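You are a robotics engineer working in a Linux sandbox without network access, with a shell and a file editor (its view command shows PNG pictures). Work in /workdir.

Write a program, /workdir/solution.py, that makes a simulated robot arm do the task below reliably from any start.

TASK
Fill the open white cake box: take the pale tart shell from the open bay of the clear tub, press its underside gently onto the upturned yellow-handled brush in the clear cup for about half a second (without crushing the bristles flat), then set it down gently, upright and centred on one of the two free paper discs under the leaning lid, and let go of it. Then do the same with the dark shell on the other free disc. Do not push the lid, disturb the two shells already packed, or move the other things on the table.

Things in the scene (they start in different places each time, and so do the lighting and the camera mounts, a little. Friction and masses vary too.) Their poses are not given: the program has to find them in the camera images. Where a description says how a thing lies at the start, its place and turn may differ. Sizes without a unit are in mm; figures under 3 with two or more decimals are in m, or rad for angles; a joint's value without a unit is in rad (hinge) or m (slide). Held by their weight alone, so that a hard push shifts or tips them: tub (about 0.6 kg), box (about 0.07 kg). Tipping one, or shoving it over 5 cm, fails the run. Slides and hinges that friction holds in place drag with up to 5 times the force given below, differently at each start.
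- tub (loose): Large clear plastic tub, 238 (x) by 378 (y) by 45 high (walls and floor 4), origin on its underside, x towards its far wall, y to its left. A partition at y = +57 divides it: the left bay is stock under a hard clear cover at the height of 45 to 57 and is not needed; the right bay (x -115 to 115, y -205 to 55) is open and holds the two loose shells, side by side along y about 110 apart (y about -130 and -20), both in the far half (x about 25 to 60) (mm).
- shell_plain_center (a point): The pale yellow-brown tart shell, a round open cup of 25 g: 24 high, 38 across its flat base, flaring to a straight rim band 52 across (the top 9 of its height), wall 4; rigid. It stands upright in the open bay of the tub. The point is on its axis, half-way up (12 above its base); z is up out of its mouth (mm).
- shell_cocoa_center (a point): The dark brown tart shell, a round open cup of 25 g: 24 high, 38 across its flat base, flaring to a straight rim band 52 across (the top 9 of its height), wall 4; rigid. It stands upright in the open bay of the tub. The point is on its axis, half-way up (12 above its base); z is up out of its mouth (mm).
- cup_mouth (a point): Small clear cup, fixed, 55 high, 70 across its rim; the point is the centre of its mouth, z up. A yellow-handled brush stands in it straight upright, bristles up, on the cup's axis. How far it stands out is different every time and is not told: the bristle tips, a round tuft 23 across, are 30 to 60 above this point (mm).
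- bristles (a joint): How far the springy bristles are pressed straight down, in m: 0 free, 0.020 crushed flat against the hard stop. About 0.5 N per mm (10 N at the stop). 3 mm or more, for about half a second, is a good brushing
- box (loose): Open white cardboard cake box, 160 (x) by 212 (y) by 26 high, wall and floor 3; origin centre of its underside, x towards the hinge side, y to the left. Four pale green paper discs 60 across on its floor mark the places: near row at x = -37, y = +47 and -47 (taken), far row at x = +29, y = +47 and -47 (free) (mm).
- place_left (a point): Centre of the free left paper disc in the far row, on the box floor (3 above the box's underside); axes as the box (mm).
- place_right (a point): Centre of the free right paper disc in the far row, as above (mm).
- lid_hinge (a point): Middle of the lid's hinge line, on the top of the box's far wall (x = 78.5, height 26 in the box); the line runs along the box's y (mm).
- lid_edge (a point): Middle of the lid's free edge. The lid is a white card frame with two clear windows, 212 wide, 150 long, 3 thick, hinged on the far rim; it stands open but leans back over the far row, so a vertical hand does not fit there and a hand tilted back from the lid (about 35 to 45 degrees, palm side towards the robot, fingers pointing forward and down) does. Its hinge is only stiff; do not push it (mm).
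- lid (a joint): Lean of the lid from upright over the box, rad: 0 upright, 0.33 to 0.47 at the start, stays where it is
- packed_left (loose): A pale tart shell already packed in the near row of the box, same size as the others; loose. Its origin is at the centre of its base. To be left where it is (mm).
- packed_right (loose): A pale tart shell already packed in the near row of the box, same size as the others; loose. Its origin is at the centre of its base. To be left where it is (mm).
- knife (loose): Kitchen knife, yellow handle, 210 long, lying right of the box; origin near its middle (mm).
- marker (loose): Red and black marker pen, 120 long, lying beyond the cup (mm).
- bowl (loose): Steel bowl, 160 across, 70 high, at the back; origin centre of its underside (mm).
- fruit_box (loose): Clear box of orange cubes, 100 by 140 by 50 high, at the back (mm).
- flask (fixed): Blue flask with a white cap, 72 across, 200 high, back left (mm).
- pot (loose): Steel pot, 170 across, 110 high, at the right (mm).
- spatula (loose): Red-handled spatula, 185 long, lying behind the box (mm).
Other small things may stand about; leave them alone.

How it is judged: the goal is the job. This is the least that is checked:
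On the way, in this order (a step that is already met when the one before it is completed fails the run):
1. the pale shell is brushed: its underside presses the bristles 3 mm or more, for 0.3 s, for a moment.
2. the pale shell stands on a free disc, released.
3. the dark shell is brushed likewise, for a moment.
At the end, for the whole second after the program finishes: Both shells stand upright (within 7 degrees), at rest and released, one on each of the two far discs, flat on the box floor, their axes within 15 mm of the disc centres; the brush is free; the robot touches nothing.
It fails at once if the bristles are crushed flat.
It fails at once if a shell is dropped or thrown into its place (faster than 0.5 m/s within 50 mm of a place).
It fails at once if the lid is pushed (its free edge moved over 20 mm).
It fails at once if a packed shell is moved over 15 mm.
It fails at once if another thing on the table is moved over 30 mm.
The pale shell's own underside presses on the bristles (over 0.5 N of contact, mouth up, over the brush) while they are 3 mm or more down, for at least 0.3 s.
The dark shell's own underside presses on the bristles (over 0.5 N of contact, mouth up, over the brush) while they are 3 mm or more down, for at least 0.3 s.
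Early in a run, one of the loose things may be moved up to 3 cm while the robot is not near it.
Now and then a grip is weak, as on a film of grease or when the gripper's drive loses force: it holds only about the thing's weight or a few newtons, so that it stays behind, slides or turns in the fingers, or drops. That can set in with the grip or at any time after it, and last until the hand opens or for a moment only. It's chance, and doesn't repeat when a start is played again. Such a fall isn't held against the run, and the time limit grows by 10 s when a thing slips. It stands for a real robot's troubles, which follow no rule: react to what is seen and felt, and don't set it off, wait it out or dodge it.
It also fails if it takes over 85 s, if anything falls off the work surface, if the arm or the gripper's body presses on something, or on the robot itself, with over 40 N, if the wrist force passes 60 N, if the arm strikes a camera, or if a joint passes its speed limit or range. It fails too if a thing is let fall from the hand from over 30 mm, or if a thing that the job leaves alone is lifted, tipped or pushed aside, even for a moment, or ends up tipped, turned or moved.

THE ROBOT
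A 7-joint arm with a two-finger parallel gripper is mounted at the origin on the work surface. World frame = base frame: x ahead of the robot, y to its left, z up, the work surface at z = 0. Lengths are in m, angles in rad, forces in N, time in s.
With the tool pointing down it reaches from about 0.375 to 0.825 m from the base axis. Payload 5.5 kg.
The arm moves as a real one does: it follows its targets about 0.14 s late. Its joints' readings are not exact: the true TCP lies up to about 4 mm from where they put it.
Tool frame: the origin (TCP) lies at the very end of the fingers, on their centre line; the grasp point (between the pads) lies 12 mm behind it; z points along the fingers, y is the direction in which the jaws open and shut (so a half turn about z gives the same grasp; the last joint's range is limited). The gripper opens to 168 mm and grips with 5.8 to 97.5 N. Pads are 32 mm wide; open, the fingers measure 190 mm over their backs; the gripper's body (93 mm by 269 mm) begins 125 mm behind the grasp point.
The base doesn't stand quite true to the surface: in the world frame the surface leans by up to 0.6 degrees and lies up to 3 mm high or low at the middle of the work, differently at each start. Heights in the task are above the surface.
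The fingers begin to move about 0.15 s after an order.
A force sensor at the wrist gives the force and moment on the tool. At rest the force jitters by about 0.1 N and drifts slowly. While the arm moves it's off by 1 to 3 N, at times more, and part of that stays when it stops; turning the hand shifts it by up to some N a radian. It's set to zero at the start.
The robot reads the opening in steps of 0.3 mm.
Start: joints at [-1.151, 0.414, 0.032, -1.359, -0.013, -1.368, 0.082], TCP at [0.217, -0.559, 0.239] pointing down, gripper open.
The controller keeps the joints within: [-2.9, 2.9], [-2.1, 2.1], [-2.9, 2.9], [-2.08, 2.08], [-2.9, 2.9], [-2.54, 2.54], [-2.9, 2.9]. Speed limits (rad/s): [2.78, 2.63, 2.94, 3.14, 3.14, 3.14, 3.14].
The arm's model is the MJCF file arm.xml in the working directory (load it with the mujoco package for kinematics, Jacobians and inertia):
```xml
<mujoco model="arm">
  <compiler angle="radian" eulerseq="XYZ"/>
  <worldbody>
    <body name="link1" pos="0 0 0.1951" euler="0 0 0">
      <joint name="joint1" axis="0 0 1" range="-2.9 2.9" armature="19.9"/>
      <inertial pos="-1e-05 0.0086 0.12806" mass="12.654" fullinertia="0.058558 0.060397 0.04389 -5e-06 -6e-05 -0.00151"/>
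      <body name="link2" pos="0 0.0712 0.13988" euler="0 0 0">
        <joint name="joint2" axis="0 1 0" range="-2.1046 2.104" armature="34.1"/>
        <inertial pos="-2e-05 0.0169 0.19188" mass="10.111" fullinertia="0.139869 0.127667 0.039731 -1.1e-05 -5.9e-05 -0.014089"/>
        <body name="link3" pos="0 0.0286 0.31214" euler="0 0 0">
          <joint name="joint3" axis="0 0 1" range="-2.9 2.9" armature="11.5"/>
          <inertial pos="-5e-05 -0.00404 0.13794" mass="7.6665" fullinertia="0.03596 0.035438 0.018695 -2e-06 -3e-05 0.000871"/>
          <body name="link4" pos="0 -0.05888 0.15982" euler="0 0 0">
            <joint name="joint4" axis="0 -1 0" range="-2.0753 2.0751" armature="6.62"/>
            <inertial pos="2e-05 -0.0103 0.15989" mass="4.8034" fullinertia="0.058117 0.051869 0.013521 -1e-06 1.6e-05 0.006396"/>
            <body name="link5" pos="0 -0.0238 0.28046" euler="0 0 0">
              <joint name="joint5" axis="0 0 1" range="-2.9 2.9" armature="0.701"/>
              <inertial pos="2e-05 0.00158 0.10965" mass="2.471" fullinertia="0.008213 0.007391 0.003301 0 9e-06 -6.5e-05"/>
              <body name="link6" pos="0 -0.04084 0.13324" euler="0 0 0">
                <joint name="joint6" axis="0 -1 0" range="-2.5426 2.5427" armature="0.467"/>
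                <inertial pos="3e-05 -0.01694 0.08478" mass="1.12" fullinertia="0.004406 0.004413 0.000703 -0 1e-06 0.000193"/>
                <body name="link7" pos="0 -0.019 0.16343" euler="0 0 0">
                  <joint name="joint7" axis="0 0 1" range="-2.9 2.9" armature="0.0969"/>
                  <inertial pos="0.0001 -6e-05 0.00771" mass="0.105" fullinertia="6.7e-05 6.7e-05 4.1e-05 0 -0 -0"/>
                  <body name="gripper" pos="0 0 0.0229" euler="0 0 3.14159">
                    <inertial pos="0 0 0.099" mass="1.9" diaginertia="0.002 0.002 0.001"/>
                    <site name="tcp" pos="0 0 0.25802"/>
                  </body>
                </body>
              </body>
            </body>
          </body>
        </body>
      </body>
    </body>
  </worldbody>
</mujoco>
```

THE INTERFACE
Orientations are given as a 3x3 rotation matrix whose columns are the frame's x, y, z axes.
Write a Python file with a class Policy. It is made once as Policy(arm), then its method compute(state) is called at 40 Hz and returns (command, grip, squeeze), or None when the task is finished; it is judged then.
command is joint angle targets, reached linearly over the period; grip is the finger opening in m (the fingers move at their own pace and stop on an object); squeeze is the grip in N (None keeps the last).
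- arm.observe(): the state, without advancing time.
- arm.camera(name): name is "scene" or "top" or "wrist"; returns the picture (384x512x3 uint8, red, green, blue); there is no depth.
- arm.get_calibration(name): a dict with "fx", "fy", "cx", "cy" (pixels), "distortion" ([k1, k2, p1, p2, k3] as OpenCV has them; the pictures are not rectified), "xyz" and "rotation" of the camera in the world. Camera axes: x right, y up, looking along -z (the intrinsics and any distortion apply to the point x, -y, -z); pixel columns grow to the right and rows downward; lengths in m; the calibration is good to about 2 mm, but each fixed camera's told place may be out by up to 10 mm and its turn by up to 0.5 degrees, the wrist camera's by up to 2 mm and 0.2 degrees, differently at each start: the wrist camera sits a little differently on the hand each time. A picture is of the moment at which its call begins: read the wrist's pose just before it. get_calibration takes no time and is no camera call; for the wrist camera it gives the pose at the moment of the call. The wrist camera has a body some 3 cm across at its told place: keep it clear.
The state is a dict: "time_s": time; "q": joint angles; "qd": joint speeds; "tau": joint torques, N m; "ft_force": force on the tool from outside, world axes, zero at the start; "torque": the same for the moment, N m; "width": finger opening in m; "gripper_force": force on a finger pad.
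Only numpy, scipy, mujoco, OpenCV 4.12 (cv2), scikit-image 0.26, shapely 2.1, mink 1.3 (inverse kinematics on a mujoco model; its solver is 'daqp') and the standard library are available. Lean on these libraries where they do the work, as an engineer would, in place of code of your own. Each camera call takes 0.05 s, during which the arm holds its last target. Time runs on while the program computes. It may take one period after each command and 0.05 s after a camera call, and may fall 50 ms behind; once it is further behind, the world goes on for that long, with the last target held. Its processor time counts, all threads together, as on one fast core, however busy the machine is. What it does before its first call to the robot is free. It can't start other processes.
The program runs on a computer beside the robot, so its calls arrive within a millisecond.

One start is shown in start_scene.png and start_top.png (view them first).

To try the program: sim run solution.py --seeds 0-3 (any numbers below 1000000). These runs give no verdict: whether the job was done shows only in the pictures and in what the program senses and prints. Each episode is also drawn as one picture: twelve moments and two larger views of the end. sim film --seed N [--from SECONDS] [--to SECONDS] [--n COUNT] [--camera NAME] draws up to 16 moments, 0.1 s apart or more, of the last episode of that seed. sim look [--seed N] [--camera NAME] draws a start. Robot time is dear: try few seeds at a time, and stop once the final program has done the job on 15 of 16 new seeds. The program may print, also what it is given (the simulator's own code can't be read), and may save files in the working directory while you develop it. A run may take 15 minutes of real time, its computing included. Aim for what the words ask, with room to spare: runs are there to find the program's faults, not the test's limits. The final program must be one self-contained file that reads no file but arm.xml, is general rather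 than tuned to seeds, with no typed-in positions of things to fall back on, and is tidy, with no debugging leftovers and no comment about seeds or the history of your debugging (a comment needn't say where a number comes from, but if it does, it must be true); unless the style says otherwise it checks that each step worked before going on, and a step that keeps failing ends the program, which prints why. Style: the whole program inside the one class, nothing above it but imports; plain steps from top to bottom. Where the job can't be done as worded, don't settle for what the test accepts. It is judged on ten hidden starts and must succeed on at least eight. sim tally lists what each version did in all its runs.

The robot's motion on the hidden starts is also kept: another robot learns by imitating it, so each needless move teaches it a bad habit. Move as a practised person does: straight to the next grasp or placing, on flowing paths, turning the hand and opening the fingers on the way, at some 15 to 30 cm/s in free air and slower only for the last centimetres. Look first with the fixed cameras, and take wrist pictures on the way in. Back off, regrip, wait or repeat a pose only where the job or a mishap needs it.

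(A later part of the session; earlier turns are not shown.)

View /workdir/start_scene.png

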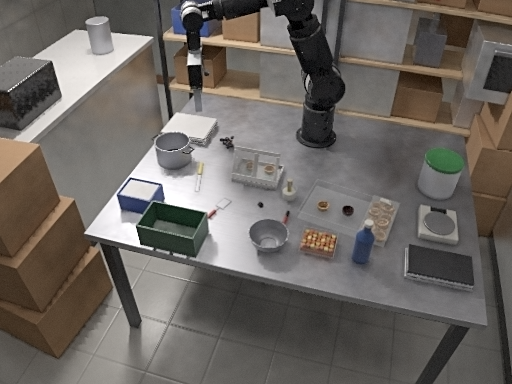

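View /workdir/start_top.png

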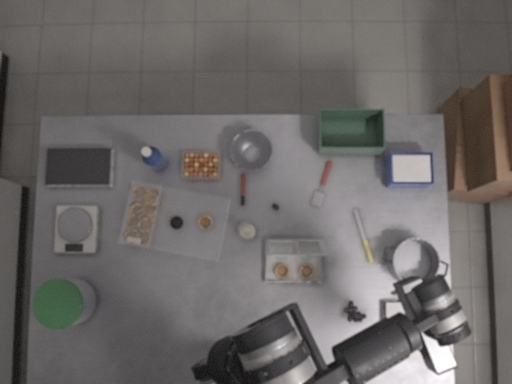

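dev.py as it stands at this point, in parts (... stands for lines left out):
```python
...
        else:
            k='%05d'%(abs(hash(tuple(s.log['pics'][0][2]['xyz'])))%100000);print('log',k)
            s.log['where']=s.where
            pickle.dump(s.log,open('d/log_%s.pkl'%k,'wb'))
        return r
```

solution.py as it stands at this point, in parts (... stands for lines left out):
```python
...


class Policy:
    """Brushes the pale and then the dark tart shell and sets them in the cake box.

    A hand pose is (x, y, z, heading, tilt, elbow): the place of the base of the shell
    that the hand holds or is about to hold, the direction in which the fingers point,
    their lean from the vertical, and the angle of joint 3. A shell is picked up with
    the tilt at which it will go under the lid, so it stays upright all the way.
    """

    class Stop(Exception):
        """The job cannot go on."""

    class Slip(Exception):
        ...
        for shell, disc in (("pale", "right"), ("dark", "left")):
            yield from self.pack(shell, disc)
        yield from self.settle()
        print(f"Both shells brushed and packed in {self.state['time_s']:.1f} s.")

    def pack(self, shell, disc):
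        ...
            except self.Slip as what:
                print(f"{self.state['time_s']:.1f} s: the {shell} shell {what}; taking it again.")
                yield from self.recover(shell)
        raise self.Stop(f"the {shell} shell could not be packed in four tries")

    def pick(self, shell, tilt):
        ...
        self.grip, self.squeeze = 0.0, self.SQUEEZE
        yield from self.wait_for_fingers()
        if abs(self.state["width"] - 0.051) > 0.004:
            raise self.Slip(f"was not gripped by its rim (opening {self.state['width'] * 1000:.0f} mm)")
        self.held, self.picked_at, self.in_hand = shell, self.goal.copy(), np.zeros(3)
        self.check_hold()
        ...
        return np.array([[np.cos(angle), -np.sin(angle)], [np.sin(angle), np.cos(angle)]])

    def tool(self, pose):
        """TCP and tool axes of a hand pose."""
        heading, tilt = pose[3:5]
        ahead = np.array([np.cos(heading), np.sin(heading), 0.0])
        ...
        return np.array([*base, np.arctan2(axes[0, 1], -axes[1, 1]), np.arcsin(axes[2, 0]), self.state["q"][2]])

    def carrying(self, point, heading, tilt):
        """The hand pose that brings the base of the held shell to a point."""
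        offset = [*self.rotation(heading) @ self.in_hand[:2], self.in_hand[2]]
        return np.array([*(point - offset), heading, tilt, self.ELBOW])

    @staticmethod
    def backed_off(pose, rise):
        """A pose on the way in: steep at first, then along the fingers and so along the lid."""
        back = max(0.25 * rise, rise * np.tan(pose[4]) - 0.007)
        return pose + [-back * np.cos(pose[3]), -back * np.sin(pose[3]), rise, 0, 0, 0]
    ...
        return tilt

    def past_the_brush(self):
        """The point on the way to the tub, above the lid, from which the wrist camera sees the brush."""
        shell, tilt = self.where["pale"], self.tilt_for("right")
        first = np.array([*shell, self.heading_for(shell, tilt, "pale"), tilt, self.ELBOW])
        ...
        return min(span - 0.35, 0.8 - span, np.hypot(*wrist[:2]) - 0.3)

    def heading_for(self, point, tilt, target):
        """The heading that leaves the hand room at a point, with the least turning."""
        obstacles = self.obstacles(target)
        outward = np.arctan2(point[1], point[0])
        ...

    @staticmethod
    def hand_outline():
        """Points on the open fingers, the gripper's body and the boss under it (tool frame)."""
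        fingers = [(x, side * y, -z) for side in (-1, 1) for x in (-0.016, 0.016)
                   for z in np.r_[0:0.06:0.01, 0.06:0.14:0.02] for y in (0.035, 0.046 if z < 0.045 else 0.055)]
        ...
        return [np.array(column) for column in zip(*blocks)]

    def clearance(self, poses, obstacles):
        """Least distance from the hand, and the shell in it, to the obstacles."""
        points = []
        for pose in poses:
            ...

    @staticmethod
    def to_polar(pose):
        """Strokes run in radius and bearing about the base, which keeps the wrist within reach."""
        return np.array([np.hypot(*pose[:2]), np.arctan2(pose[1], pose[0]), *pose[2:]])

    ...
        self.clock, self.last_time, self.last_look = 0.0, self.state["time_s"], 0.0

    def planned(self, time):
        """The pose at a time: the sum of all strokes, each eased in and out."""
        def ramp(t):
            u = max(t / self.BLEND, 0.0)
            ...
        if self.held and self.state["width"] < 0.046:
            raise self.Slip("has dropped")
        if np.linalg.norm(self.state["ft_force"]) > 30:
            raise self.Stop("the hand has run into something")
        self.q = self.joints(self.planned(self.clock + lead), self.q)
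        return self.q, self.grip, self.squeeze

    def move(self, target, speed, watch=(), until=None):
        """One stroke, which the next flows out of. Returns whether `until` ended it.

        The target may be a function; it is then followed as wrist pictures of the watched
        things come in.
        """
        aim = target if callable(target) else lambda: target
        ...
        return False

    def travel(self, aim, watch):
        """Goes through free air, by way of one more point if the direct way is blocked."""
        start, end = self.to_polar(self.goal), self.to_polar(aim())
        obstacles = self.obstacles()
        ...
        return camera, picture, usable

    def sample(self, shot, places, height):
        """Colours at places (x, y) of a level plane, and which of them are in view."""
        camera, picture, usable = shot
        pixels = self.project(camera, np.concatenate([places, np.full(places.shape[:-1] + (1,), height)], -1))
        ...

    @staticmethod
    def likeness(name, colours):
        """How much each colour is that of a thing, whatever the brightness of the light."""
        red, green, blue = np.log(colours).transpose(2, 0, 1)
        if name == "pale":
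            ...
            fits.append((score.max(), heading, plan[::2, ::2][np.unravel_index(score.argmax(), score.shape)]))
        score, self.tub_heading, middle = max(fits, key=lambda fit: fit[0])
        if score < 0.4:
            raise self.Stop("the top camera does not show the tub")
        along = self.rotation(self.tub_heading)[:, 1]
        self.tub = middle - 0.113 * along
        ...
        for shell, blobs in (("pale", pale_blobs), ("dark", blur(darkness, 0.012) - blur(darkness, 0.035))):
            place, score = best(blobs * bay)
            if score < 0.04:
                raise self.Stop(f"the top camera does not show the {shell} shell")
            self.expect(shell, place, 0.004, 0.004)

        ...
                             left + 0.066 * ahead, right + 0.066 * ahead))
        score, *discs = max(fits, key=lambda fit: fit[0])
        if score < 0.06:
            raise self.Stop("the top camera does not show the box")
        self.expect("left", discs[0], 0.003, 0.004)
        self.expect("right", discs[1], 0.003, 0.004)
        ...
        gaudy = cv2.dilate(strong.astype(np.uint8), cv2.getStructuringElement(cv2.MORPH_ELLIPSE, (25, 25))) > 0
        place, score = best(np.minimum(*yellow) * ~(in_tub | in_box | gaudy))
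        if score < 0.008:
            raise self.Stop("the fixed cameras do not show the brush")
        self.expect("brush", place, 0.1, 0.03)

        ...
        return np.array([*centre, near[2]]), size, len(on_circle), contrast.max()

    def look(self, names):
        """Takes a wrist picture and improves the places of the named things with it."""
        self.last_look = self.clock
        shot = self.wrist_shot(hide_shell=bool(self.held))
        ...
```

```bash
cd /workdir; cat > solution.py <<'E'
import itertools
from collections import deque

import cv2
import mink
import mujoco
import numpy as np
from skimage.feature import peak_local_max


class Policy:
    """Brushes the pale and then the dark tart shell and sets them in the cake box.

    A hand pose is (x, y, z, heading, tilt, swivel): the place of the base of the shell
    that the hand holds or is about to hold, the direction in which the fingers point,
    their lean from the vertical, and how far the elbow is swung out to the left.
    A shell is picked up with the tilt at which it goes under the lid, so it stays
    upright all the way. The steps are generators that yield one command per period.
    """

    class Stop(Exception):
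        """The job cannot go on."""

    class Mishap(Exception):
        """The shell has to be taken again."""

    # Motion
    PERIOD = 0.025
    BLEND = 0.35                    # time over which one stroke flows into the next
    FAST, NEAR, SLOW, PRESS, TOUCH = 0.26, 0.16, 0.06, 0.02, 0.007
    TURN = 1.1                      # rad/s
    HOVER = 0.10                    # height at which the way in to a shell or a disc begins

    # Arm. The box is so near the base that the elbow's range limits the hand's tilt.
    SHOULDER = np.array([0.0, 0.0, 0.335])
    WRIST_TO_TCP = 0.444
    SWIVEL = 0.9
    FOLD = 2.055
    TILTS = np.radians(np.arange(28, 19, -1))

    # Grip
    BAND = 0.0195                               # middle of the rim band above the shell's base
    ON_PAD = np.array([0.005, 0.0, -0.0055])    # where that lies in the tool frame
    OPEN = 0.067
    FIRM, LIGHT = 14.0, 6.0

    # Round things as the camera sees them: radius, height of the outline above the base,
    # colour weights that mark the outline, the slope of view beyond which the near side
    # hides the outline, and the share of the range to which its size tells the range.
    ROUND = {
        "pale": (0.0254, 0.022, (1.0, 0.0, -1.0), 0.3, 0.006),
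        "dark": (0.0254, 0.022, (0.4, -0.7, -0.7), 0.3, 0.006),
        "box": (0.0297, 0.0, (-1.0, 0.7, 0.3), 9.0, 0.015),
        "brush": (0.0114, 0.0, (0.5, 0.5, -1.0), 0.12, 0.018),
    }
    LEFT, RIGHT = 0.047, -0.047     # the free discs; the place of the "box" is midway between them
    CELL = 0.002                    # plan view of the work surface in front of the robot
    PLAN = np.stack(np.meshgrid(np.arange(0.2, 0.9, CELL), np.arange(-0.6, 0.65, CELL), indexing="ij"), -1)

    def __init__(self, arm):
        self.arm = arm
        cv2.setNumThreads(1)
        self.model = mujoco.MjModel.from_xml_path("arm.xml")
        self.model.jnt_range[:] *= 0.985
        self.model.jnt_range[3] = -self.FOLD, self.FOLD
        self.data = mujoco.MjData(self.model)
        self.config = mink.Configuration(self.model)
        self.tool_task = mink.FrameTask("tcp", "site", position_cost=1.0, orientation_cost=0.15)
        self.elbow_task = mink.FrameTask("link4", "body", position_cost=0.012, orientation_cost=0.0)
        self.limits = [mink.ConfigurationLimit(self.model)]
        self.hand_points = self.hand_outline()
        self.where, self.views, self.height = {}, {}, {}
        self.free_discs, self.touched, self.tub_untouched = [self.LEFT, self.RIGHT], set(), True
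        self.grip, self.squeeze, self.held = self.OPEN, self.FIRM, None
        self.forces = deque(maxlen=3)
        self.steps = self.job()

    def compute(self, state):
        self.state = state
        self.forces.append(state["ft_force"][2])
        try:
            return next(self.steps, None)
        except self.Stop as reason:
            print(f"Stopped at {state['time_s']:.1f} s: {reason}.")
            return None

    # ------------------------------------------------------------------ the job

    def job(self):
        self.survey()
        self.start_motion()
        yield from self.move(self.past_the_brush(), self.FAST, ["box", "brush", "pale", "dark"])
        yield from self.pack("pale", self.RIGHT)
        yield from self.pack("dark", self.LEFT)
        yield from self.settle()
        print(f"Both shells brushed and packed in {self.state['time_s']:.1f} s.")

    def pack(self, shell, side):
        brushed = False
        for _ in range(4):
            try:
                yield from self.pick(shell, self.tilt_for(side))
                if not brushed:
                    yield from self.brush()
                    brushed = True
                yield from self.place(shell, side)
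                return
            except self.Mishap as what:
                print(f"At {self.state['time_s']:.1f} s the {shell} shell {what}.")
                yield from self.recover(shell)
        raise self.Stop(f"the {shell} shell could not be packed in four tries")

    def pick(self, shell, tilt):
        planned = self.where[shell]
        heading = self.heading_for(planned, tilt, shell)

        def grasp():
            nonlocal heading, planned
            if np.linalg.norm(self.where[shell] - planned) > 0.012:
                planned = self.where[shell]
                heading = self.heading_for(planned, tilt, shell)
            return np.array([*self.where[shell], heading, tilt, self.SWIVEL])

        self.views[shell] = []
        others = ["dark"] if self.tub_untouched else []
        yield from self.travel(lambda: self.backed_off(grasp(), self.HOVER), ["box", "brush", shell, *others])
        yield from self.make_sure_of(shell)
        if self.clearance([grasp(), self.backed_off(grasp(), 0.03)], self.obstacles(shell)) < 0.001:
            raise self.Stop(f"there is no room for the fingers beside the {shell} shell")
        yield from self.move(lambda: self.backed_off(grasp(), 0.028), self.NEAR, [shell])
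        yield from self.move(grasp, self.SLOW, [shell])
        yield from self.settle()

        self.grip, self.squeeze, self.tub_untouched = 0.0, self.FIRM, False
        yield self.command()
        if len(self.free_discs) == 2:
            self.follow_box()
        yield from self.wait_for_fingers()
        if abs(self.state["width"] - 0.051) > 0.004:
            raise self.Mishap(f"was not gripped by its rim (opening {self.state['width'] * 1000:.0f} mm)")
        self.held, self.picked_at = shell, self.goal.copy()
        self.hold_views, self.in_hand = [], np.zeros(3)
        self.look([])
        yield from self.move(self.goal + [0, 0, 0.02, 0, 0, 0], self.NEAR)
        yield from self.move(self.backed_off(self.picked_at, 0.065), self.NEAR)

    def brush(self):
        tilt = self.goal[4]
        heading = self.heading_for(self.where["brush"], tilt, "brush")

        def over(gap):
            return self.carrying(self.where["brush"] + [0, 0, gap], heading, tilt)

        if not self.views["brush"]:
            yield from self.travel(lambda: self.backed_off(over(0.0), 0.14), ["brush"])
            yield from self.make_sure_of("brush")
        yield from self.travel(lambda: over(0.04), ["brush"])
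        self.check_hold()
        gap = 0.003 if "brush" in self.touched else 0.006
        yield from self.move(over(gap + 0.003), self.NEAR / 2)
        yield from self.move(over(gap), self.PRESS)
        free = self.force()
        yield from self.move(over(-0.013), self.PRESS, until=lambda: self.force() - free > 2.3)
        yield from self.wait(0.27)
        push = self.force() - free
        self.note("push", (push, 1e3 * self.measured_pose()[2], 1e3 * self.where["brush"][2]))
        tips = self.measured_pose()[2] + self.in_hand[2] + push / 500
        yield from self.move(over(0.03), self.NEAR * 0.75)
        if push < 2.0 or abs(tips - self.where["brush"][2]) > 0.014:
            raise self.Mishap(f"did not press the bristles properly ({push:.1f} N)")
        self.felt("brush", tips)

    def place(self, shell, side):
        tilt = self.goal[4]

        def spot():
            return self.carrying(self.disc(side), self.box_heading, tilt)

        yield from self.travel(lambda: self.backed_off(spot(), self.HOVER), ["box"])
        yield from self.make_sure_of("box")
        self.check_hold()
        yield from self.set_down(spot, 0.002 if "box" in self.touched else 0.004, ["box"])
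        floor = self.goal[2] + self.in_hand[2]
        self.note("floor", (1e3 * floor, 1e3 * self.where["box"][2]))
        if abs(self.in_hand[2]) < 0.002:
            self.felt("box", floor)

        self.expect(shell, self.disc(side)[:2], self.where["box"][2], 0.006)
        yield from self.let_go([shell])
        yield from self.make_sure_of(shell)
        error = self.where[shell] - self.disc(side)
        self.note("placed", error * 1e3)
        if np.linalg.norm(error[:2]) > 0.009 or abs(error[2]) > 0.009:
            raise self.Mishap("does not stand upright and centred on its disc")
        self.free_discs.remove(side)

    def set_down(self, spot, gap, watch=()):
        """Lowers the shell until it is felt to land. The light grip lets it yield as it does."""
        yield from self.move(lambda: self.backed_off(spot(), 0.028), self.NEAR, watch)
        down = spot()
        yield from self.move(down + [0, 0, gap + 0.002, 0, 0, 0], self.SLOW)
        self.squeeze = self.LIGHT
        yield from self.move(down + [0, 0, gap, 0, 0, 0], self.TOUCH * 1.5)
        free = self.force()
        landed = yield from self.move(down - [0, 0, 0.02, 0, 0, 0], self.TOUCH, until=lambda: self.forces[-1] - free > 2.0)
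        if not landed:
            raise self.Stop("no floor was felt under the shell")
        self.stand_at(np.array([*down[:2], self.measured_pose()[2] + 0.0003, *down[3:]]))

    def let_go(self, watch=()):
        self.grip, self.held = self.OPEN, None
        yield from self.wait_for_fingers()
        down = self.goal.copy()
        yield from self.move(self.backed_off(down, 0.028), self.SLOW * 1.5)
        yield from self.move(self.backed_off(down, self.HOVER), self.NEAR, watch)

    def recover(self, shell):
        """Gets the hand empty and clear, and finds the shell."""
        self.brake()
        if self.held and self.state["width"] > 0.046:
            try:
                yield from self.put_back()
            except self.Mishap:
                self.brake()
        below = self.measured_pose()
        self.grip, self.held = self.OPEN, None
        yield from self.wait_for_fingers()
        yield from self.move(self.backed_off(self.goal, max(self.HOVER - self.goal[2], 0.03)), self.NEAR)
        for shift in ((0.0, 0.0, 0.0), (-0.05, 0.0, 0.1), (0.0, -0.35, 0.0), (0.0, 0.7, 0.0)):
            if any(shift):
                vantage = self.from_polar(self.to_polar(self.goal) + [*shift, 0, 0, 0])
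                vantage[2:5] = 0.22, np.arctan2(vantage[1], vantage[0]) + 0.7, 0.25
                yield from self.travel(lambda: vantage, [])
            yield from self.settle()
            yield from self.wait(0.3)
            if self.search(shell, below):
                return
        raise self.Stop(f"the {shell} shell is nowhere to be seen standing upright")

    def put_back(self):
        """Sets a shell that has shifted in the fingers down where it was taken from."""
        yield from self.travel(lambda: self.backed_off(self.picked_at, self.HOVER), [])
        yield from self.set_down(lambda: self.picked_at, 0.008)
        yield from self.let_go()

    # ------------------------------------------------------------------ checks

    def force(self):
        return np.mean(self.forces)

    def felt(self, name, height):
        """A height found by touch outweighs the camera's."""
        self.touched.add(name)
        self.height[name] = height, 0.0005
        self.triangulate(name)

    def wait_for_fingers(self):
        end = self.clock + 1.2
        while self.clock < end:
            last = self.state["width"]
            yield self.command()
            width = self.state["width"]
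            if self.grip > 0 and width > self.grip - 0.005:
                return
            if self.grip == 0 and self.state["gripper_force"] > 0.7 * self.FIRM and abs(width - last) < 0.0004:
                return

    def make_sure_of(self, name):
        """Stops to look only if the pictures taken on the way did not show the thing."""
        if not self.views[name]:
            yield from self.settle()
            for _ in range(3):
                self.look([name])
                yield self.command()
                if self.views[name]:
                    return
            if name in ("pale", "dark"):
                raise self.Mishap("is not seen where it should be")
            raise self.Stop(f"the wrist camera does not see the {name}")

    def watch_hold(self, shot):
        """Measures where the held shell sits in the fingers."""
        pose, eye = self.measured_pose(), shot[0]["xyz"] - [0, 0, self.ROUND[self.held][1]]
        found = self.find_round(shot, self.held, pose[:3], 0.012)
        view = None
        if found:
            view = eye + (found[0] - eye) / found[1] - pose[:3]
            view[:2] = view[:2] @ self.rotation(pose[3])
        self.hold_views.append(view)
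        self.note("held", None if view is None else view * 1e3)
        seen = [view for view in self.hold_views[-3:] if view is not None]
        if seen:
            self.in_hand = np.median(seen, 0)

    def check_hold(self):
        lost = len(self.hold_views) > 3 and all(view is None for view in self.hold_views[-3:])
        if lost or np.abs(self.in_hand).max() > 0.009:
            raise self.Mishap("has shifted in the fingers")

    # ------------------------------------------------------------------ poses and planning

    @staticmethod
    def rotation(angle):
        return np.array([[np.cos(angle), -np.sin(angle)], [np.sin(angle), np.cos(angle)]])

    def disc(self, side):
        return self.where["box"] + [*self.rotation(self.box_heading) @ (0, side), 0]

    def tool(self, pose):
        """TCP and tool axes of a hand pose."""
        (cos_h, cos_t), (sin_h, sin_t) = np.cos(pose[3:5]), np.sin(pose[3:5])
        axes = np.array([[cos_t * cos_h, sin_h, sin_t * cos_h],
                         [cos_t * sin_h, -cos_h, sin_t * sin_h],
                         [sin_t, 0.0, -cos_t]])
        return pose[:3] + [0, 0, self.BAND] - axes @ self.ON_PAD, axes

    def arm_frame(self, tcp, axes):
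        """The line from shoulder to wrist, and the directions up from it and to its left."""
        line = tcp - self.WRIST_TO_TCP * axes[:, 2] - self.SHOULDER
        left = np.array([-line[1], line[0], 0.0]) / np.hypot(*line[:2])
        return line, np.cross(line, left) / np.linalg.norm(line), left

    def measured_tool(self):
        self.data.qpos[:] = self.state["q"]
        mujoco.mj_kinematics(self.model, self.data)
        return self.data.site_xpos[0].copy(), self.data.site_xmat[0].reshape(3, 3).copy()

    def measured_pose(self):
        tcp, axes = self.measured_tool()
        _, up, left = self.arm_frame(tcp, axes)
        elbow = self.data.body("link4").xpos - self.SHOULDER
        return np.array([*(tcp + axes @ self.ON_PAD - [0, 0, self.BAND]), np.arctan2(axes[0, 1], -axes[1, 1]),
                         np.arcsin(axes[2, 0]), np.arctan2(elbow @ left, elbow @ up)])

    def joints(self, pose, guess, rounds=2):
        tcp, axes = self.tool(pose)
        line, up, left = self.arm_frame(tcp, axes)
        elbow = self.SHOULDER + 0.55 * line + 0.35 * (np.cos(pose[5]) * up + np.sin(pose[5]) * left)
        self.tool_task.set_target(mink.SE3.from_rotation_and_translation(mink.SO3.from_matrix(axes), tcp))
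        self.elbow_task.set_target(mink.SE3.from_translation(elbow))
        self.config.update(guess)
        for _ in range(rounds):
            step = mink.solve_ik(self.config, [self.tool_task, self.elbow_task], 1.0, "daqp",
                                 damping=1e-5, limits=self.limits)
            self.config.integrate_inplace(step * min(1.0, 0.4 / (np.abs(step).max() + 1e-9)), 1.0)
        return self.config.q

    def carrying(self, point, heading, tilt):
        """The hand pose that brings the base of the held shell to a point."""
        offset = [*self.rotation(heading) @ self.in_hand[:2], self.in_hand[2]]
        return np.array([*(point - offset), heading, tilt, self.SWIVEL])

    @staticmethod
    def backed_off(pose, rise):
        """A pose on the way in: steep at first, then along the fingers and so along the lid."""
        back = max(0.25 * rise, rise * np.tan(pose[4]) - 0.007)
        return pose + [-back * np.cos(pose[3]), -back * np.sin(pose[3]), rise, 0, 0, 0]

    def tilt_for(self, side):
        """The largest tilt with which the arm reaches a disc square to the lid."""
        q = np.array([0.0, 1.0, -1.2, -1.9, 1.5, -1.0, -1.8])
        for tilt in self.TILTS:
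            q = self.joints(np.array([*self.disc(side), self.box_heading, tilt, self.SWIVEL]), q, 5)
            if q[3] > 0.012 - self.FOLD:
                return tilt
        return self.TILTS[-1]

    def reach_margin(self, pose):
        """How far the wrist is inside the zone in which the arm moves freely."""
        line = self.arm_frame(*self.tool(pose))[0]
        return min(np.linalg.norm(line) - 0.35, 0.8 - np.linalg.norm(line), np.hypot(*line[:2]) - 0.29)

    def heading_for(self, point, tilt, target):
        """The heading that leaves the hand room at a point, with the least turning."""
        obstacles = self.obstacles(target)
        ends = (self.goal[3] if self.held else self.box_heading), self.box_heading

        def cost(heading):
            pose = np.array([*point, heading, tilt, self.SWIVEL])
            poses = [pose, self.backed_off(pose, 0.03), self.backed_off(pose, self.HOVER)]
            room = self.clearance(poses, obstacles)
            reach = min(self.reach_margin(p) for p in poses[::2])
            return (300 * max(0.0, 0.016 - room) + 3000 * max(0.0, 0.005 - room) + 200 * max(0.0, 0.02 - reach)
                    + 0.3 * sum((heading - end) ** 2 for end in ends))

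        return min(np.arctan2(point[1], point[0]) + np.radians(np.arange(0, 91, 5)), key=cost)

    def past_the_brush(self):
        """The point on the way to the tub, above the lid, from which the wrist camera sees the brush."""
        shell, tilt = self.where["pale"], self.tilt_for(self.RIGHT)
        first = np.array([*shell, self.heading_for(shell, tilt, "pale"), tilt, self.SWIVEL])
        start, end, brush = self.to_polar(self.goal), self.to_polar(first), self.to_polar(self.where["brush"])
        share = np.clip((brush[1] - 0.1 - start[1]) / (end[1] - start[1]), 0.3, 0.85)
        via = start + share * (end - start)
        straight = np.linalg.norm((self.goal + share * (first - self.goal))[:2])
        via[0], via[2] = min(max(straight, 0.43), brush[0] - 0.03), 0.205
        while via[4] > 0 and self.reach_margin(self.from_polar(via)) < 0.02:
            via[4] -= 0.02
        return self.from_polar(via)

    def hand_outline(self):
        """Points on the open fingers, the gripper's body and the boss under it (tool frame)."""
        fingers = [(x, side * (self.OPEN / 2 + y), -z) for side in (-1, 1) for x in (-0.016, 0.016)
                   for z in np.r_[0:0.06:0.01, 0.06:0.14:0.02] for y in (0.0, 0.011 if z < 0.045 else 0.02)]
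        body = itertools.product((-0.029, 0.029), np.linspace(-0.135, 0.135, 10), (-0.14, -0.2, -0.255))
        boss = itertools.product((-0.064,), (-0.015, 0.015), (-0.137, -0.165))
        return np.array([*fingers, *body, *boss])

    def obstacles(self, skip=None):
        """Blocks (centres, axes, half sizes) that the hand keeps clear of."""
        blocks = []

        def add(origin, heading, centre, half, lean=0.0):
            turn, tip = np.eye(3), np.eye(3)
            turn[:2, :2] = self.rotation(heading)
            tip[::2, ::2] = self.rotation(lean)
            blocks.append(([*origin[:2], 0.0] + turn @ centre, turn @ tip, half))

        def add_round(origin, radius, height):
            for heading in (0.0, np.pi / 2):
                add(origin, heading, (0, 0, 0), (radius, 0.55 * radius, height))

        tub, box = (self.tub, self.tub_heading), (self.where["box"], self.box_heading)
        add(*tub, (0, -0.207, 0), (0.119, 0.002, 0.045))
        add(*tub, (0, 0.112, 0), (0.119, 0.057, 0.057))
        for side in (-1, 1):
            add(*tub, (side * 0.117, -0.02, 0), (0.002, 0.189, 0.045))
            add(*box, (side * 0.0785 - 0.029, 0, 0), (0.002, 0.106, 0.026))
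            add(*box, (-0.029, side * 0.1045, 0), (0.08, 0.002, 0.026))
            add(*box, (-0.066, side * 0.047, 0), (0.024, 0.024, 0.027))
        for lean in (0.33, 0.47):
            add(*box, (0.0495 - 0.075 * np.sin(lean), 0, 0.026 + 0.075 * np.cos(lean)), (0.002, 0.106, 0.075), lean)
        for shell in {"pale", "dark"} - {skip, self.held}:
            add_round(self.where[shell], 0.026, 0.028)
        if skip != "brush":
            add_round(self.where["brush"], 0.035, 0.055)
            add(self.where["brush"], 0, (0, 0, 0), (0.012, 0.012, self.where["brush"][2] if self.views["brush"] else 0.115))
        for flask in self.flasks:
            add(flask, 0, (0, 0, 0), (0.04, 0.04, 0.2))
        return [np.array(column) for column in zip(*blocks)]

    def clearance(self, poses, obstacles):
        """Least distance from the hand, and the shell in it, to the obstacles."""
        centres, axes, halves = obstacles
        points = []
        for pose in poses:
            tcp, tool_axes = self.tool(pose)
            points.append(tcp + self.hand_points @ tool_axes.T)
            if self.held:
                points.append(pose[:3] + [(0.026, 0, 0), (-0.026, 0, 0), (0, 0.026, 0), (0, -0.026, 0), (0, 0, 0)])
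        points = np.vstack(points)
        points = points[points[:, 2] < 0.24].T
        if not points.size:
            return 0.04
        beyond = np.abs(axes.transpose(0, 2, 1) @ (points - centres[..., None])) - halves[..., None]
        return (np.sqrt((np.maximum(beyond, 0) ** 2).sum(1)) + np.minimum(beyond.max(1), 0)).min()

    # ------------------------------------------------------------------ motion

    @staticmethod
    def to_polar(pose):
        """Strokes run in radius and bearing about the base, which keeps the wrist within reach."""
        return np.array([np.hypot(*pose[:2]), np.arctan2(pose[1], pose[0]), *pose[2:]])

    @staticmethod
    def from_polar(polar):
        return np.array([polar[0] * np.cos(polar[1]), polar[0] * np.sin(polar[1]), *polar[2:]])

    def start_motion(self):
        self.state = self.arm.observe()
        self.q, self.last_time = self.state["q"].copy(), self.state["time_s"]
        self.clock = self.last_look = 0.0
        self.stand_at(self.measured_pose())

    def stand_at(self, pose):
        self.goal, self.origin, self.strokes = pose, self.to_polar(pose), []

    def add_stroke(self, goal, span):
        while self.strokes and sum(self.strokes[0][:2]) + self.BLEND < self.clock:
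            self.origin = self.origin + self.strokes.pop(0)[2]
        self.strokes.append((self.clock, span, self.to_polar(goal) - self.to_polar(self.goal)))
        self.goal = goal

    def brake(self):
        """Cuts the strokes short, so that the hand eases to a stop on its path."""
        for index, (start, span, step) in enumerate(self.strokes):
            done = np.clip(self.clock - start, 1e-3, span)
            self.strokes[index] = start, done, step * done / span
        self.goal = self.planned(self.clock + 2 * self.BLEND)

    def planned(self, time):
        """The pose at a time: the sum of all strokes, each eased in and out."""
        def ramp(elapsed):
            u = max(elapsed / self.BLEND, 0.0)
            return self.BLEND * (u - 0.5 if u > 1 else u ** 3 - u ** 4 / 2)

        return self.from_polar(self.origin + sum(
            step * (ramp(time - start) - ramp(time - start - span)) / span for start, span, step in self.strokes))

    def command(self, lead=0.0):
        if self.held and self.state["width"] < 0.046:
            raise self.Mishap("has slipped out of the fingers")
        if np.linalg.norm(self.state["ft_force"]) > 35:
            raise self.Stop("the hand has run into something")
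        now = self.arm.observe()["time_s"] + self.PERIOD
        self.clock += np.clip(now - self.last_time, self.PERIOD, 3 * self.PERIOD)
        self.last_time = now
        self.q = self.q + np.clip(self.joints(self.planned(self.clock + lead), self.q) - self.q, -0.07, 0.07)
        return self.q, self.grip, self.squeeze

    def move(self, target, speed, watch=(), until=None):
        """One stroke, which the next flows out of. Returns whether `until` ended it.

        If the target is a function, it is followed as pictures of the watched things come in.
        """
        aim = target if callable(target) else lambda: target
        goal = aim()
        step = self.to_polar(goal) - self.to_polar(self.goal)
        length = np.linalg.norm(step[:3] * [1, (np.hypot(*goal[:2]) + np.hypot(*self.goal[:2])) / 2, 1])
        end = self.clock + max(length / speed, np.abs(step[3:]).max() / self.TURN, 0.05)
        self.add_stroke(goal, end - self.clock)
        while self.clock < end - self.PERIOD / 2:
            if watch and self.clock - self.last_look > 0.3 and (self.held or self.in_sight(watch)):
                yield self.command(lead=self.PERIOD)        # runs ahead, as the picture holds the target
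                self.look(watch)
                self.add_stroke(aim(), max(end - self.clock, 0.15))
            yield self.command()
            if until and until():
                self.stand_at(self.planned(self.clock))
                return True
        return False

    def travel(self, aim, watch):
        """Goes through free air, by way of one more point if the direct way is blocked."""
        start, end = self.to_polar(self.goal), self.to_polar(aim())
        obstacles = self.obstacles()
        need = min(0.018, self.clearance([self.goal, aim()], obstacles) - 0.006)
        span = np.linalg.norm((aim() - self.goal)[:3])
        detours = [way for way in itertools.product((0.25, 0.5, 0.75), (0.0, -0.04, -0.08), (0.0, 0.03, 0.06, 0.1))
                   if any(way[1:])]
        detours.sort(key=lambda way: sum(np.linalg.norm([part * span, *way[1:]]) for part in (way[0], 1 - way[0])))
        best_room, best_via = -np.inf, None
        for share, inward, rise in [(0.5, 0.0, 0.0), *detours]:
            via = start + share * (end - start) + [inward, 0, rise, 0, 0, 0]
            if inward and self.reach_margin(self.from_polar(via)) < 0:
                continue
            path = np.vstack([np.linspace(start, via, int(span * share / 0.025) + 3)[1:],
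                              np.linspace(via, end, int(span * (1 - share) / 0.025) + 3)[1:-1]])
            room = self.clearance([self.from_polar(point) for point in path], obstacles)
            if room > best_room:
                best_room, best_via = room, self.from_polar(via) if inward or rise else None
            if room >= need:
                break
        self.note("travel", (share, inward, rise, need * 1e3, best_room * 1e3))
        if best_via is not None:
            yield from self.move(best_via, self.FAST, watch)
        yield from self.move(aim, self.FAST, watch)

    def wait(self, seconds):
        end = self.clock + seconds
        while self.clock < end:
            yield self.command()

    def settle(self):
        ends = [start + span + self.BLEND for start, span, _ in self.strokes]
        yield from self.wait(max(ends, default=0.0) - self.clock)

    # ------------------------------------------------------------------ pictures

    @staticmethod
    def project(camera, points):
        local = (points - camera["xyz"]) @ camera["rotation"]
        depth = np.maximum(-local[..., 2], 1e-3)
        x, y = local[..., 0] / depth, -local[..., 1] / depth
        k1, k2, p1, p2, k3 = camera["distortion"]
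        r2 = np.minimum(x * x + y * y, 2.0)
        gain = 1 + r2 * (k1 + r2 * (k2 + r2 * k3))
        u = x * gain + 2 * p1 * x * y + p2 * (r2 + 2 * x * x)
        v = y * gain + 2 * p2 * x * y + p1 * (r2 + 2 * y * y)
        return np.stack([camera["cx"] + camera["fx"] * u, camera["cy"] + camera["fy"] * v], -1).astype(np.float32)

    @staticmethod
    def balanced(colours, most):
        """Colours scaled so that `most`, which is mainly the steel table, is grey."""
        return colours / np.median((most / most[..., 1:2]).reshape(-1, 3), 0)

    def shot(self, name):
        """Calibration, picture and the mask of usable pixels."""
        camera = self.arm.get_calibration(name)
        picture = self.arm.camera(name).astype(np.float32) + 8
        return camera, self.balanced(picture, picture[:240:6, ::6]), np.ones(picture.shape[:2], np.uint8)

    def wrist_shot(self):
        """A wrist picture with the gripper masked out."""
        self.state = self.arm.observe()
        tcp, axes = self.measured_tool()
        camera, _, usable = shot = self.shot("wrist")
        half = self.state["width"] / 2
        for part in (((-0.017, 0.017), (half, half + 0.014), (0.001, -0.05)),
                     ((-0.017, 0.017), (half + 0.002, half + 0.021), (-0.045, -0.137)),
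                     ((-0.027, 0.027), (half + 0.005, 0.135), (-0.137, -0.152))):
            for side in (-1, 1):
                self.mask_out(shot, tcp + np.array(list(itertools.product(*part))) * [1, side, 1] @ axes.T)
        usable[int(self.project(camera, tcp + axes @ (0.028, 0, -0.152))[1]):] = 0
        return shot

    def mask_out(self, shot, points):
        cv2.fillConvexPoly(shot[2], cv2.convexHull(self.project(shot[0], points).round().astype(np.int32)), 0)

    def mask_shell(self, shot, base):
        self.mask_out(shot, base + [(*self.rotation(k * np.pi / 6) @ (0.031, 0), 0.02) for k in range(12)])

    def sample(self, shot, places, height):
        """Colours at places (x, y) of a level plane, and which of them are in view."""
        camera, picture, usable = shot
        pixels = self.project(camera, np.concatenate([places, np.full(places.shape[:-1] + (1,), height)], -1))
        return (cv2.remap(picture, pixels, None, cv2.INTER_LINEAR, borderMode=cv2.BORDER_REPLICATE),
                cv2.remap(usable, pixels, None, cv2.INTER_NEAREST))

    @staticmethod
    def likeness(name, colours):
        """How much each colour is that of a thing, whatever the brightness of the light."""
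        red, green, blue = np.log(colours).transpose(2, 0, 1)
        if name == "pale":
            warm, ruddy = red - blue, red - green
            return np.clip(warm - 2 * np.maximum(0, ruddy - 0.62 * warm) - 3 * np.maximum(0, 0.2 * warm - ruddy), 0, 0.5)
        if name == "dark":
            return 0.3 * (2 * red - 2 * green - blue)
        if name == "brush":
            cream = np.minimum(green - blue, 0.44 - (green - blue))
            return np.clip(cream - 2 * np.maximum(0, np.abs(red - green) - 0.1), 0, 0.2)
        return np.clip(green - red, 0, 0.15)

    # ------------------------------------------------------------------ fixed cameras

    def blur(self, image, size):
        return cv2.GaussianBlur(image, (0, 0), size / self.CELL)

    def shell_blobs(self, shell, colours):
        alike = self.likeness(shell, self.blur(colours, 0.003))
        return self.blur(alike, 0.014) - self.blur(alike, 0.03)

    def plan_view(self, shot):
        colours = self.sample(shot, self.PLAN, 0.02)[0]
        return self.balanced(colours, colours[::4, ::4])

    def within(self, origin, heading, centre, half):
        return np.all(np.abs((self.PLAN - origin[:2]) @ self.rotation(heading) - centre) < half, -1)

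    def best(self, score):
        return self.PLAN[np.unravel_index(score.argmax(), score.shape)], score.max()

    def expect(self, name, place, height, doubt):
        self.where[name], self.views[name], self.height[name] = np.array([*place, height]), [], (height, doubt)

    def survey(self):
        """Finds everything roughly."""
        top, scene = self.shot("top"), self.shot("scene")
        colours = self.first_plan = self.plan_view(top)
        self.find_tub(colours)
        in_tub = self.within(self.tub, self.tub_heading, (0, -0.02), (0.13, 0.2))
        in_bay = self.within(self.tub, self.tub_heading, (0, -0.08), (0.11, 0.115))
        blobs = {shell: self.shell_blobs(shell, colours) for shell in ("pale", "dark")}
        for shell in blobs:
            place, score = self.best(blobs[shell] * in_bay)
            if score < 0.04:
                raise self.Stop(f"the top camera does not show the {shell} shell")
            self.expect(shell, place, 0.004, 0.005)
        self.find_box(top, colours, blobs["pale"] * ~in_tub)
        in_box = self.within(self.where["box"], self.box_heading, (-0.029, 0), (0.1, 0.125))
        self.find_brush(top, scene, colours, ~(in_tub | in_box))
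        self.surveyed = {"tub": self.tub, **{name: place[:2] for name, place in self.where.items()}}

        # The blue flask is the one tall thing near the tub.
        near_tub = np.linalg.norm(self.PLAN - self.tub, axis=-1) < 0.5
        place, score = self.best(self.blur(np.log(colours[..., 2] / colours[..., 0]), 0.02) * near_tub)
        self.flasks = [place + 0.03 * (top[0]["xyz"][:2] - place)] if score > 0.08 else []

    def find_tub(self, colours):
        """By the oblong of stock in its left bay."""
        stock = np.clip((self.likeness("pale", self.blur(colours, 0.003)[::2, ::2]) - 0.03) / 0.12, 0, 1)
        grid = np.mgrid[-34:35, -34:35].transpose(1, 2, 0) * 2 * self.CELL

        def fit(heading):
            local = np.abs(grid @ self.rotation(heading))
            inner, outer = (np.clip((half - local) / 0.004 + 0.5, 0, 1).prod(-1) for half in ((0.105, 0.048), (0.12, 0.063)))
            score = cv2.filter2D(stock, -1, inner / inner.sum() - 0.5 * (outer - inner) / (outer - inner).sum())
            return score.max(), heading, self.PLAN[::2, ::2][score > score.max() - 0.02].mean(0)

        rough = max(map(fit, np.radians(np.arange(-48, 49, 8))), key=lambda result: result[0])[1]
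        score, self.tub_heading, middle = max(map(fit, rough + np.radians(np.arange(-4, 5))), key=lambda result: result[0])
        if score < 0.4:
            raise self.Stop("the top camera does not show the tub")
        self.tub = middle - self.rotation(self.tub_heading) @ (0, 0.113)

    def find_box(self, top, colours, blobs):
        """By the two packed shells with green discs beyond them."""
        paper = self.blur(self.likeness("box", colours), 0.012)
        fits = [(0.0, None)]
        for left, right in itertools.permutations(peak_local_max(blobs, min_distance=12, num_peaks=12), 2):
            across = (left - right) * self.CELL
            if across[1] > 0 and abs(np.linalg.norm(across) - 0.094) < 0.012:
                beyond = (self.rotation(-np.pi / 2) @ (left - right) * 0.64).astype(int)
                score = min(blobs[tuple(cell)] + 2 * paper[tuple(np.clip(cell + beyond, 0, np.array(paper.shape) - 1))]
                            for cell in (left, right))
                fits.append((score, [self.PLAN[tuple(left)], self.PLAN[tuple(right)]]))
        score, packed = max(fits, key=lambda fit: fit[0])
        self.packed = self.packed_shells(top, packed) if score > 0.06 else None
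        if self.packed is None:
            raise self.Stop("the top camera does not show the box")
        self.box_heading = self.heading_of(*self.packed)
        self.expect("box", self.packed.mean(0) + self.rotation(self.box_heading) @ (0.066, 0), 0.003, 0.004)

    @staticmethod
    def heading_of(left, right):
        return np.arctan2(right[0] - left[0], left[1] - right[1])

    def packed_shells(self, top, rough):
        """The centres of the two packed shells in a top picture, looked for near `rough`."""
        grid = np.mgrid[-30:31, -30:31].transpose(1, 2, 0) * self.CELL
        centres = []
        for near in rough:
            blobs = self.shell_blobs("pale", self.sample(top, near + grid, 0.02)[0]) * (np.linalg.norm(grid, axis=-1) < 0.047)
            if blobs.max() < 0.04:
                return None
            centres.append(near + np.average(grid.reshape(-1, 2), 0, np.maximum(blobs - 0.6 * blobs.max(), 0).ravel()))
        return np.array(centres) if abs(np.linalg.norm(centres[0] - centres[1]) - 0.094) < 0.012 else None

    def follow_box(self):
        """Checks from above whether the box has been moved since it was last seen."""
        packed = self.packed_shells(self.shot("top"), self.packed)
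        self.note("box", None if packed is None else (packed - self.packed).ravel() * 1e3)
        if packed is not None and np.linalg.norm(packed - self.packed, axis=1).max() > 0.004:
            self.packed, self.box_heading = packed, self.heading_of(*packed)
            bias = self.where["brush"][:2] - self.surveyed["brush"]
            place = packed.mean(0) + self.rotation(self.box_heading) @ (0.066, 0) + bias
            self.expect("box", place, self.where["box"][2], 0.003)

    def find_brush(self, top, scene, colours, allowed):
        """A faintly yellow spot in both cameras, with no strong colour close by."""
        yellow = []
        for shot in (top, scene):
            red, green, blue = np.log(self.sample(shot, self.PLAN, 0.06)[0]).transpose(2, 0, 1)
            tint = green - blue - np.maximum(0, red - green - 0.03)
            tint = np.maximum(tint - np.median(tint[::4, ::4]), -0.02)
            yellow.append(self.blur(tint, 0.01) - self.blur(tint, 0.025))
        red, green, blue = cv2.split(np.log(colours))
        strong = self.blur(np.maximum(np.maximum(red, green), blue) - np.minimum(np.minimum(red, green), blue), 0.005) > 0.17
        gaudy = cv2.dilate(strong.astype(np.uint8), cv2.getStructuringElement(cv2.MORPH_ELLIPSE, (21, 21))) > 0
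        place, score = self.best(np.minimum(*yellow) * (allowed & ~gaudy))
        if score < 0.008:
            raise self.Stop("the fixed cameras do not show the brush")
        self.expect("brush", place, 0.1, 0.015)

    # ------------------------------------------------------------------ wrist camera

    def find_round(self, shot, name, near, reach):
        """Finds a round thing. Returns its centre at the height of `near` and its relative size, or None."""
        radius, rise, _, slope, _ = self.ROUND[name]
        height, eye = near[2] + rise, shot[0]["xyz"]
        lean = (near - eye)[:2] / (eye[2] - height)
        cell = radius / 12
        count = int(reach / cell) + 17
        grid = np.mgrid[-count:count + 1, -count:count + 1].transpose(1, 2, 0) * cell
        colours, seen = self.sample(shot, near[:2] + grid, height)
        seen = seen.astype(np.float32)
        alike = self.likeness(name, colours) * seen

        # Candidates are discs that stand out against the ring around them.
        kernel = grid[count - 17:count + 18, count - 17:count + 18]
        distance = np.linalg.norm(kernel, axis=-1)
        ring = (distance > 1.1 * radius) & (distance < 1.4 * radius) & (kernel @ lean > -slope * distance)
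        means, cover = [], 1.0
        for area in (distance < 0.95 * radius, ring):
            total, share = (cv2.filter2D(image, -1, area / area.sum())[17:-17, 17:-17] for image in (alike, seen))
            means.append(total / (share + 1e-3))
            cover = np.minimum(cover, share)
        contrast, grid = (means[0] - means[1]) * (cover > 0.4), grid[17:-17, 17:-17]
        for _ in range(1 + int(reach / 0.04)):
            if contrast.max() < (0.08 if rise else 0.03):
                break
            peak = grid[np.unravel_index(contrast.argmax(), contrast.shape)]
            circle = self.fit_circle(shot, name, near[:2] + peak, height)
            if circle:
                return np.array([*circle[0], near[2]]), circle[1]
            contrast[np.linalg.norm(grid - peak, axis=-1) < radius] = 0
        return None

    def fit_circle(self, shot, name, centre, height):
        """Centre and relative size of the circle through the edge points found along spokes, or None."""
        radius, rise, weights, slope, _ = self.ROUND[name]
        eye = shot[0]["xyz"]
        lean = (centre - eye[:2]) / (eye[2] - height)
        angles = np.arange(64) * np.pi / 32
        spokes = np.column_stack([np.cos(angles), np.sin(angles)])
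        spokes = spokes[spokes @ lean > -slope]
        outline = radius + (0.004 if rise else 0.0) * np.maximum(0, -spokes @ lean)     # a shell shows its rim band
        terms, offsets, size = np.column_stack([spokes, outline]), np.arange(-10, 11) * 0.0004, 1.0
        for _ in range(3):
            colours, seen = self.sample(shot, centre + (size * outline[:, None] + offsets)[..., None] * spokes[:, None], height)
            profile = cv2.GaussianBlur(colours @ np.array(weights), (7, 1), 1.5, borderType=cv2.BORDER_REPLICATE)
            drop = -np.gradient(profile, axis=1)
            peak = np.maximum(drop - 0.6 * drop.max(1, keepdims=True), 0)
            edge = peak @ offsets / (peak.sum(1) + 1e-9)
            clear = seen.all(1) & (drop.max(1) > 0.3 * np.median(drop.max(1)))
            trust = clear * 1.0
            for _ in range(5):
                change = np.linalg.solve(terms.T @ (terms * trust[:, None]) + np.diag([1e-3, 1e-3, 1e-5]), terms.T @ (trust * edge))
                misfit = edge - terms @ change
                trust = clear / (1 + (misfit / 0.0006) ** 2)
            centre, size = centre + change[:2], size + change[2]
        on_circle = spokes[clear & (np.abs(misfit) < 0.001)]
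        if len(on_circle) < max(20, 0.65 * seen.all(1).sum()) or np.linalg.norm(on_circle.mean(0)) > 0.72:
            return None
        return (centre, size) if abs(size - 1) < 0.12 else None

    def marks(self, name):
        """Where the round marks of a thing should be."""
        return {side: self.disc(side) for side in self.free_discs} if name == "box" else {0.0: self.where[name]}

    def faces(self, camera, point):
        column, row = self.project(camera, point)
        offset = point - camera["xyz"]
        return 0 < column < 512 and 0 < row < 265 and np.linalg.norm(offset[:2]) < -0.85 * offset[2]

    def in_sight(self, names):
        camera = self.arm.get_calibration("wrist")
        return any(self.faces(camera, mark) for name in names for mark in self.marks(name).values())

    def look(self, names):
        """Takes a wrist picture and improves the places of the named things with it."""
        self.last_look = self.clock
        shot = self.wrist_shot()
        if self.held:
            self.watch_hold(shot)
            self.mask_shell(shot, self.measured_pose()[:3])
        for name in names:
            reach = 0.04 if name == "box" or self.views[name] else 0.055
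            found = {side: self.find_round(shot, name, mark, reach)
                     for side, mark in self.marks(name).items() if self.faces(shot[0], mark)}
            found = {side: circle for side, circle in found.items() if circle}
            if len(found) == 2:
                left, right = found[self.LEFT][0], found[self.RIGHT][0]
                if abs(np.linalg.norm(left - right) - 0.094) > 0.006:
                    continue
                self.box_heading += (self.heading_of(left, right) - self.box_heading) * (0.7 if self.views[name] else 1.0)
            for side, (point, size) in found.items():
                shift = np.array([*self.rotation(self.box_heading) @ (0, side), 0])
                self.views[name].append((shot[0]["xyz"] - shift - [0, 0, self.ROUND[name][1]], point - shift, size))
                self.triangulate(name)
                self.note("seen", (name, point, size))
        if self.tub_untouched and self.views["pale"] and self.views["dark"]:
            # Two shells that are out of place together show that the tub is.
            shifts = [self.where[name][:2] - self.surveyed[name] for name in ("pale", "dark", "brush")]
            together = np.linalg.norm(shifts[0] - shifts[1]) < 0.01
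            self.tub = self.surveyed["tub"] + (np.mean(shifts[:2], 0) if together else shifts[2])

    def note(self, what, value):
        pass

    def triangulate(self, name):
        """Joins the lines of sight to a thing and its apparent sizes, forgetting old views if it has moved.

        Views count less the further the camera has moved since, as the arm's own error changes.
        """
        views, (height, doubt) = self.views[name], self.height[name]
        while views:
            eyes, points, sizes = (np.array(column) for column in zip(*views))
            rays, moved = points - eyes, np.linalg.norm(eyes - eyes[-1], axis=1)
            slopes = rays[:, :2] / rays[:, 2:]
            rows = np.tile(np.eye(3), (len(views), 1, 1))
            rows[:, :2, 2] = -slopes
            values = np.column_stack([points[:, :2] - slopes * points[:, 2:], eyes[:, 2] + rays[:, 2] / sizes])
            across = 0.0005 + 0.012 * moved
            errors = np.column_stack([across, across, self.ROUND[name][4] * -rays[:, 2] * (1 + (slopes ** 2).sum(1)) + 0.02 * moved])
            point = np.linalg.lstsq(np.vstack([*(rows / errors[..., None]), [0, 0, 1 / doubt]]),
                                    np.r_[(values / errors).ravel(), height / doubt], rcond=None)[0]
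            if len(views) == 1 or np.all(np.linalg.norm((rows @ point - values)[:, :2], axis=1) < 3.5 * across):
                self.where[name] = point
                return
            views.pop(0)

    def search(self, shell, last):
        """Looks for a lost shell: on the brush, round the place where it was lost, then from above."""
        shot = self.wrist_shot()
        floor = self.where["box"][2]
        turn = self.rotation(self.tub_heading)
        self.mask_out(shot, np.array([(*(self.tub + turn @ (x, y)), z) for x in (-0.115, 0.115) for y in (0.06, 0.17) for z in (0.01, 0.05)]))
        for side in (self.LEFT, self.RIGHT):
            self.mask_shell(shot, self.disc(side) - [*self.rotation(self.box_heading) @ (0.066, 0), 0])
        for near, reach in ((self.where["brush"], 0.015), (np.array([*last[:2], floor]), 0.25)):
            found = self.find_round(shot, shell, near, reach)
            if found and abs(found[1] - 1) < 0.06:
                self.expect(shell, found[0][:2], near[2], 0.008)
                return True
        colours = self.plan_view(self.shot("top"))
        new = self.shell_blobs(shell, colours) - np.maximum(self.shell_blobs(shell, self.first_plan), 0)
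        tcp = self.measured_tool()[0]
        clear_of_arm = ~self.within(tcp, self.goal[3], (-0.25, 0), (0.3, 0.3)) & (np.linalg.norm(self.PLAN, axis=-1) > 0.36)
        place, score = self.best(new * clear_of_arm)
        if score > 0.06:
            self.expect(shell, place, floor, 0.008)
        return score > 0.06
E
cat > dev.py <<'E'
import sys,pickle,time,numpy as np,os,importlib
sys.path.insert(0,'/workdir')
import solution
np.set_printoptions(precision=1,suppress=True,linewidth=160)
class Spy:
    def __init__(s,arm,log): s.a=arm;s.log=log
    def observe(s): return s.a.observe()
    def get_calibration(s,n): return s.a.get_calibration(n)
    def camera(s,n):
        st=s.a.observe();c=s.a.get_calibration(n);im=s.a.camera(n);s.log['pics'].append((n,st,c,im));return im
class Policy(solution.Policy):
    def __init__(s,arm):
        s.log=dict(pics=[],st=[],notes=[],ev=[]);super().__init__(Spy(arm,s.log))
    def note(s,what,v):
        t=s.state['time_s']
        if what=='seen': s.log['notes'].append((t,len(s.log['pics'])-1,v[0],v[1:],s.where[v[0]].copy(),len(s.views[v[0]])))
        else: s.log['ev'].append((t,what,v))
        if what in('push','floor','placed','box'):print('%.1f'%t,what,None if v is None else np.array(v))
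    def compute(s,st):
        try: r=super().compute(st)
        except Exception:
            import traceback;traceback.print_exc(file=sys.stdout);r=None
        if r is not None: s.log['st'].append((st,r[0].copy(),r[1],s.planned(s.clock),s.held))
        else:
            k='%05d'%(abs(hash(tuple(s.log['pics'][0][2]['xyz'])))%100000);print('log',k)
            s.log.update(where=s.where,tub=(s.tub,s.tub_heading),bh=s.box_heading)
            pickle.dump(s.log,open('d/log_%s.pkl'%k,'wb'))
        return r
E
cat > mock.py <<'E'
from vis import *
import solution,time,sys,io,contextlib
class A:
    def __init__(s,D):s.D=D;s.st=dict(D['st'])
    def get_calibration(s,n):return s.D[n][0]
    def camera(s,n):return s.D[n][1]
    def observe(s):return s.st
class M(solution.Policy):
    tr=None
    def survey(s):
        super().survey();s.tr=[]
        s.where['box'][:2]+=s.db;s.box_heading+=s.dh
    def in_sight(s,n):return False
    def look(s,names):
        s.last_look=s.clock
    def make_sure_of(s,n):return iter(())
    def triangulate(s,n):pass
    def follow_box(s):pass
    def note(s,w,v):
        if w=='travel':s.tr.append('%.2f/%d/%d:%d'%(v[0],v[1]*1e3,v[2]*1e3,v[4]))
    def pick(s,sh,t):
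        s.tl.append(round(np.degrees(t)));s.views['brush']=[1];yield from super().pick(sh,t);s.tl.append(round(np.degrees(s.goal[3])))
for i,D in enumerate(starts()):
  for db,dh in ([((0,0),0)]+([((-.02,.02),-.1)] if np.random.default_rng(i).random()<2 and len(sys.argv)>1 else [])):
    a=A(D);p=M(a);p.db=np.array(db);p.dh=dh;p.tl=[];Q=[];t=0;w=.168;err=[];cl=[];ct=[]
    with contextlib.redirect_stdout(io.StringIO()) as f:
      while True:
        t0=time.process_time();r=p.compute(a.st);ct.append(time.process_time()-t0)
        if r is None:break
        Q.append(r[0]);t+=.025;q=Q[max(0,len(Q)-3)];w+=np.clip(max(r[1],.05)-w,-.005,.005);a.st=dict(a.st,q=q,time_s=t,width=w,gripper_force=14.*(w<.0501))
        p.state=a.st;P=p.measured_pose();F=0
        if p.held and np.linalg.norm((P-np.r_[p.where['brush'],0,0,0])[:2])<.01:F=max(0,500*(.1-P[2]))
        if p.held and np.linalg.norm(P[:2]-p.where['box'][:2])<.06:F=min(10,max(0,5e4*(.003-P[2])))
        a.st['ft_force']=np.array([0,0,F])
        tp,R=p.tool(p.planned(p.clock));x,Rr=fk(r[0]);err.append((np.linalg.norm(tp-x)*1e3,np.degrees(np.arccos(min(1,(np.trace(R.T@Rr)-1)/2))),P[2]))
        if len(Q)%2==0 and w>.04:
            near=[k for k in('pale','dark','brush') if np.linalg.norm(P[:2]-p.where[k][:2])<.045]
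            cl.append((p.clearance([P],p.obstacles(near[0] if near else None)),t))
    Q=np.array(Q);V=np.abs(np.diff(Q,axis=0))/.025;err=np.array(err)
    print(i,'T%.1f'%t,p.tl,'v %.2f j%d t%.1f'%(V.max(),V.max(0).argmax()+1,V.max(1).argmax()*.025),'err %.1fmm %.1fdeg low %.1f'%(*err.max(0)[:2],err[err[:,2]<.03,1].max()),'q4 %.3f q6 %.2f q7 %.2f'%(Q[:,3].min(),Q[:,5].max(),Q[:,6].min()),'clr %.0f@%.1f'%(min(cl)[0]*1e3,min(cl)[1]),'cpu %.2f %.3f'%(ct[0],max(ct[1:])),*p.tr,'' if 'Both' in f.getvalue() else f.getvalue())
E
python mock.py 1
```

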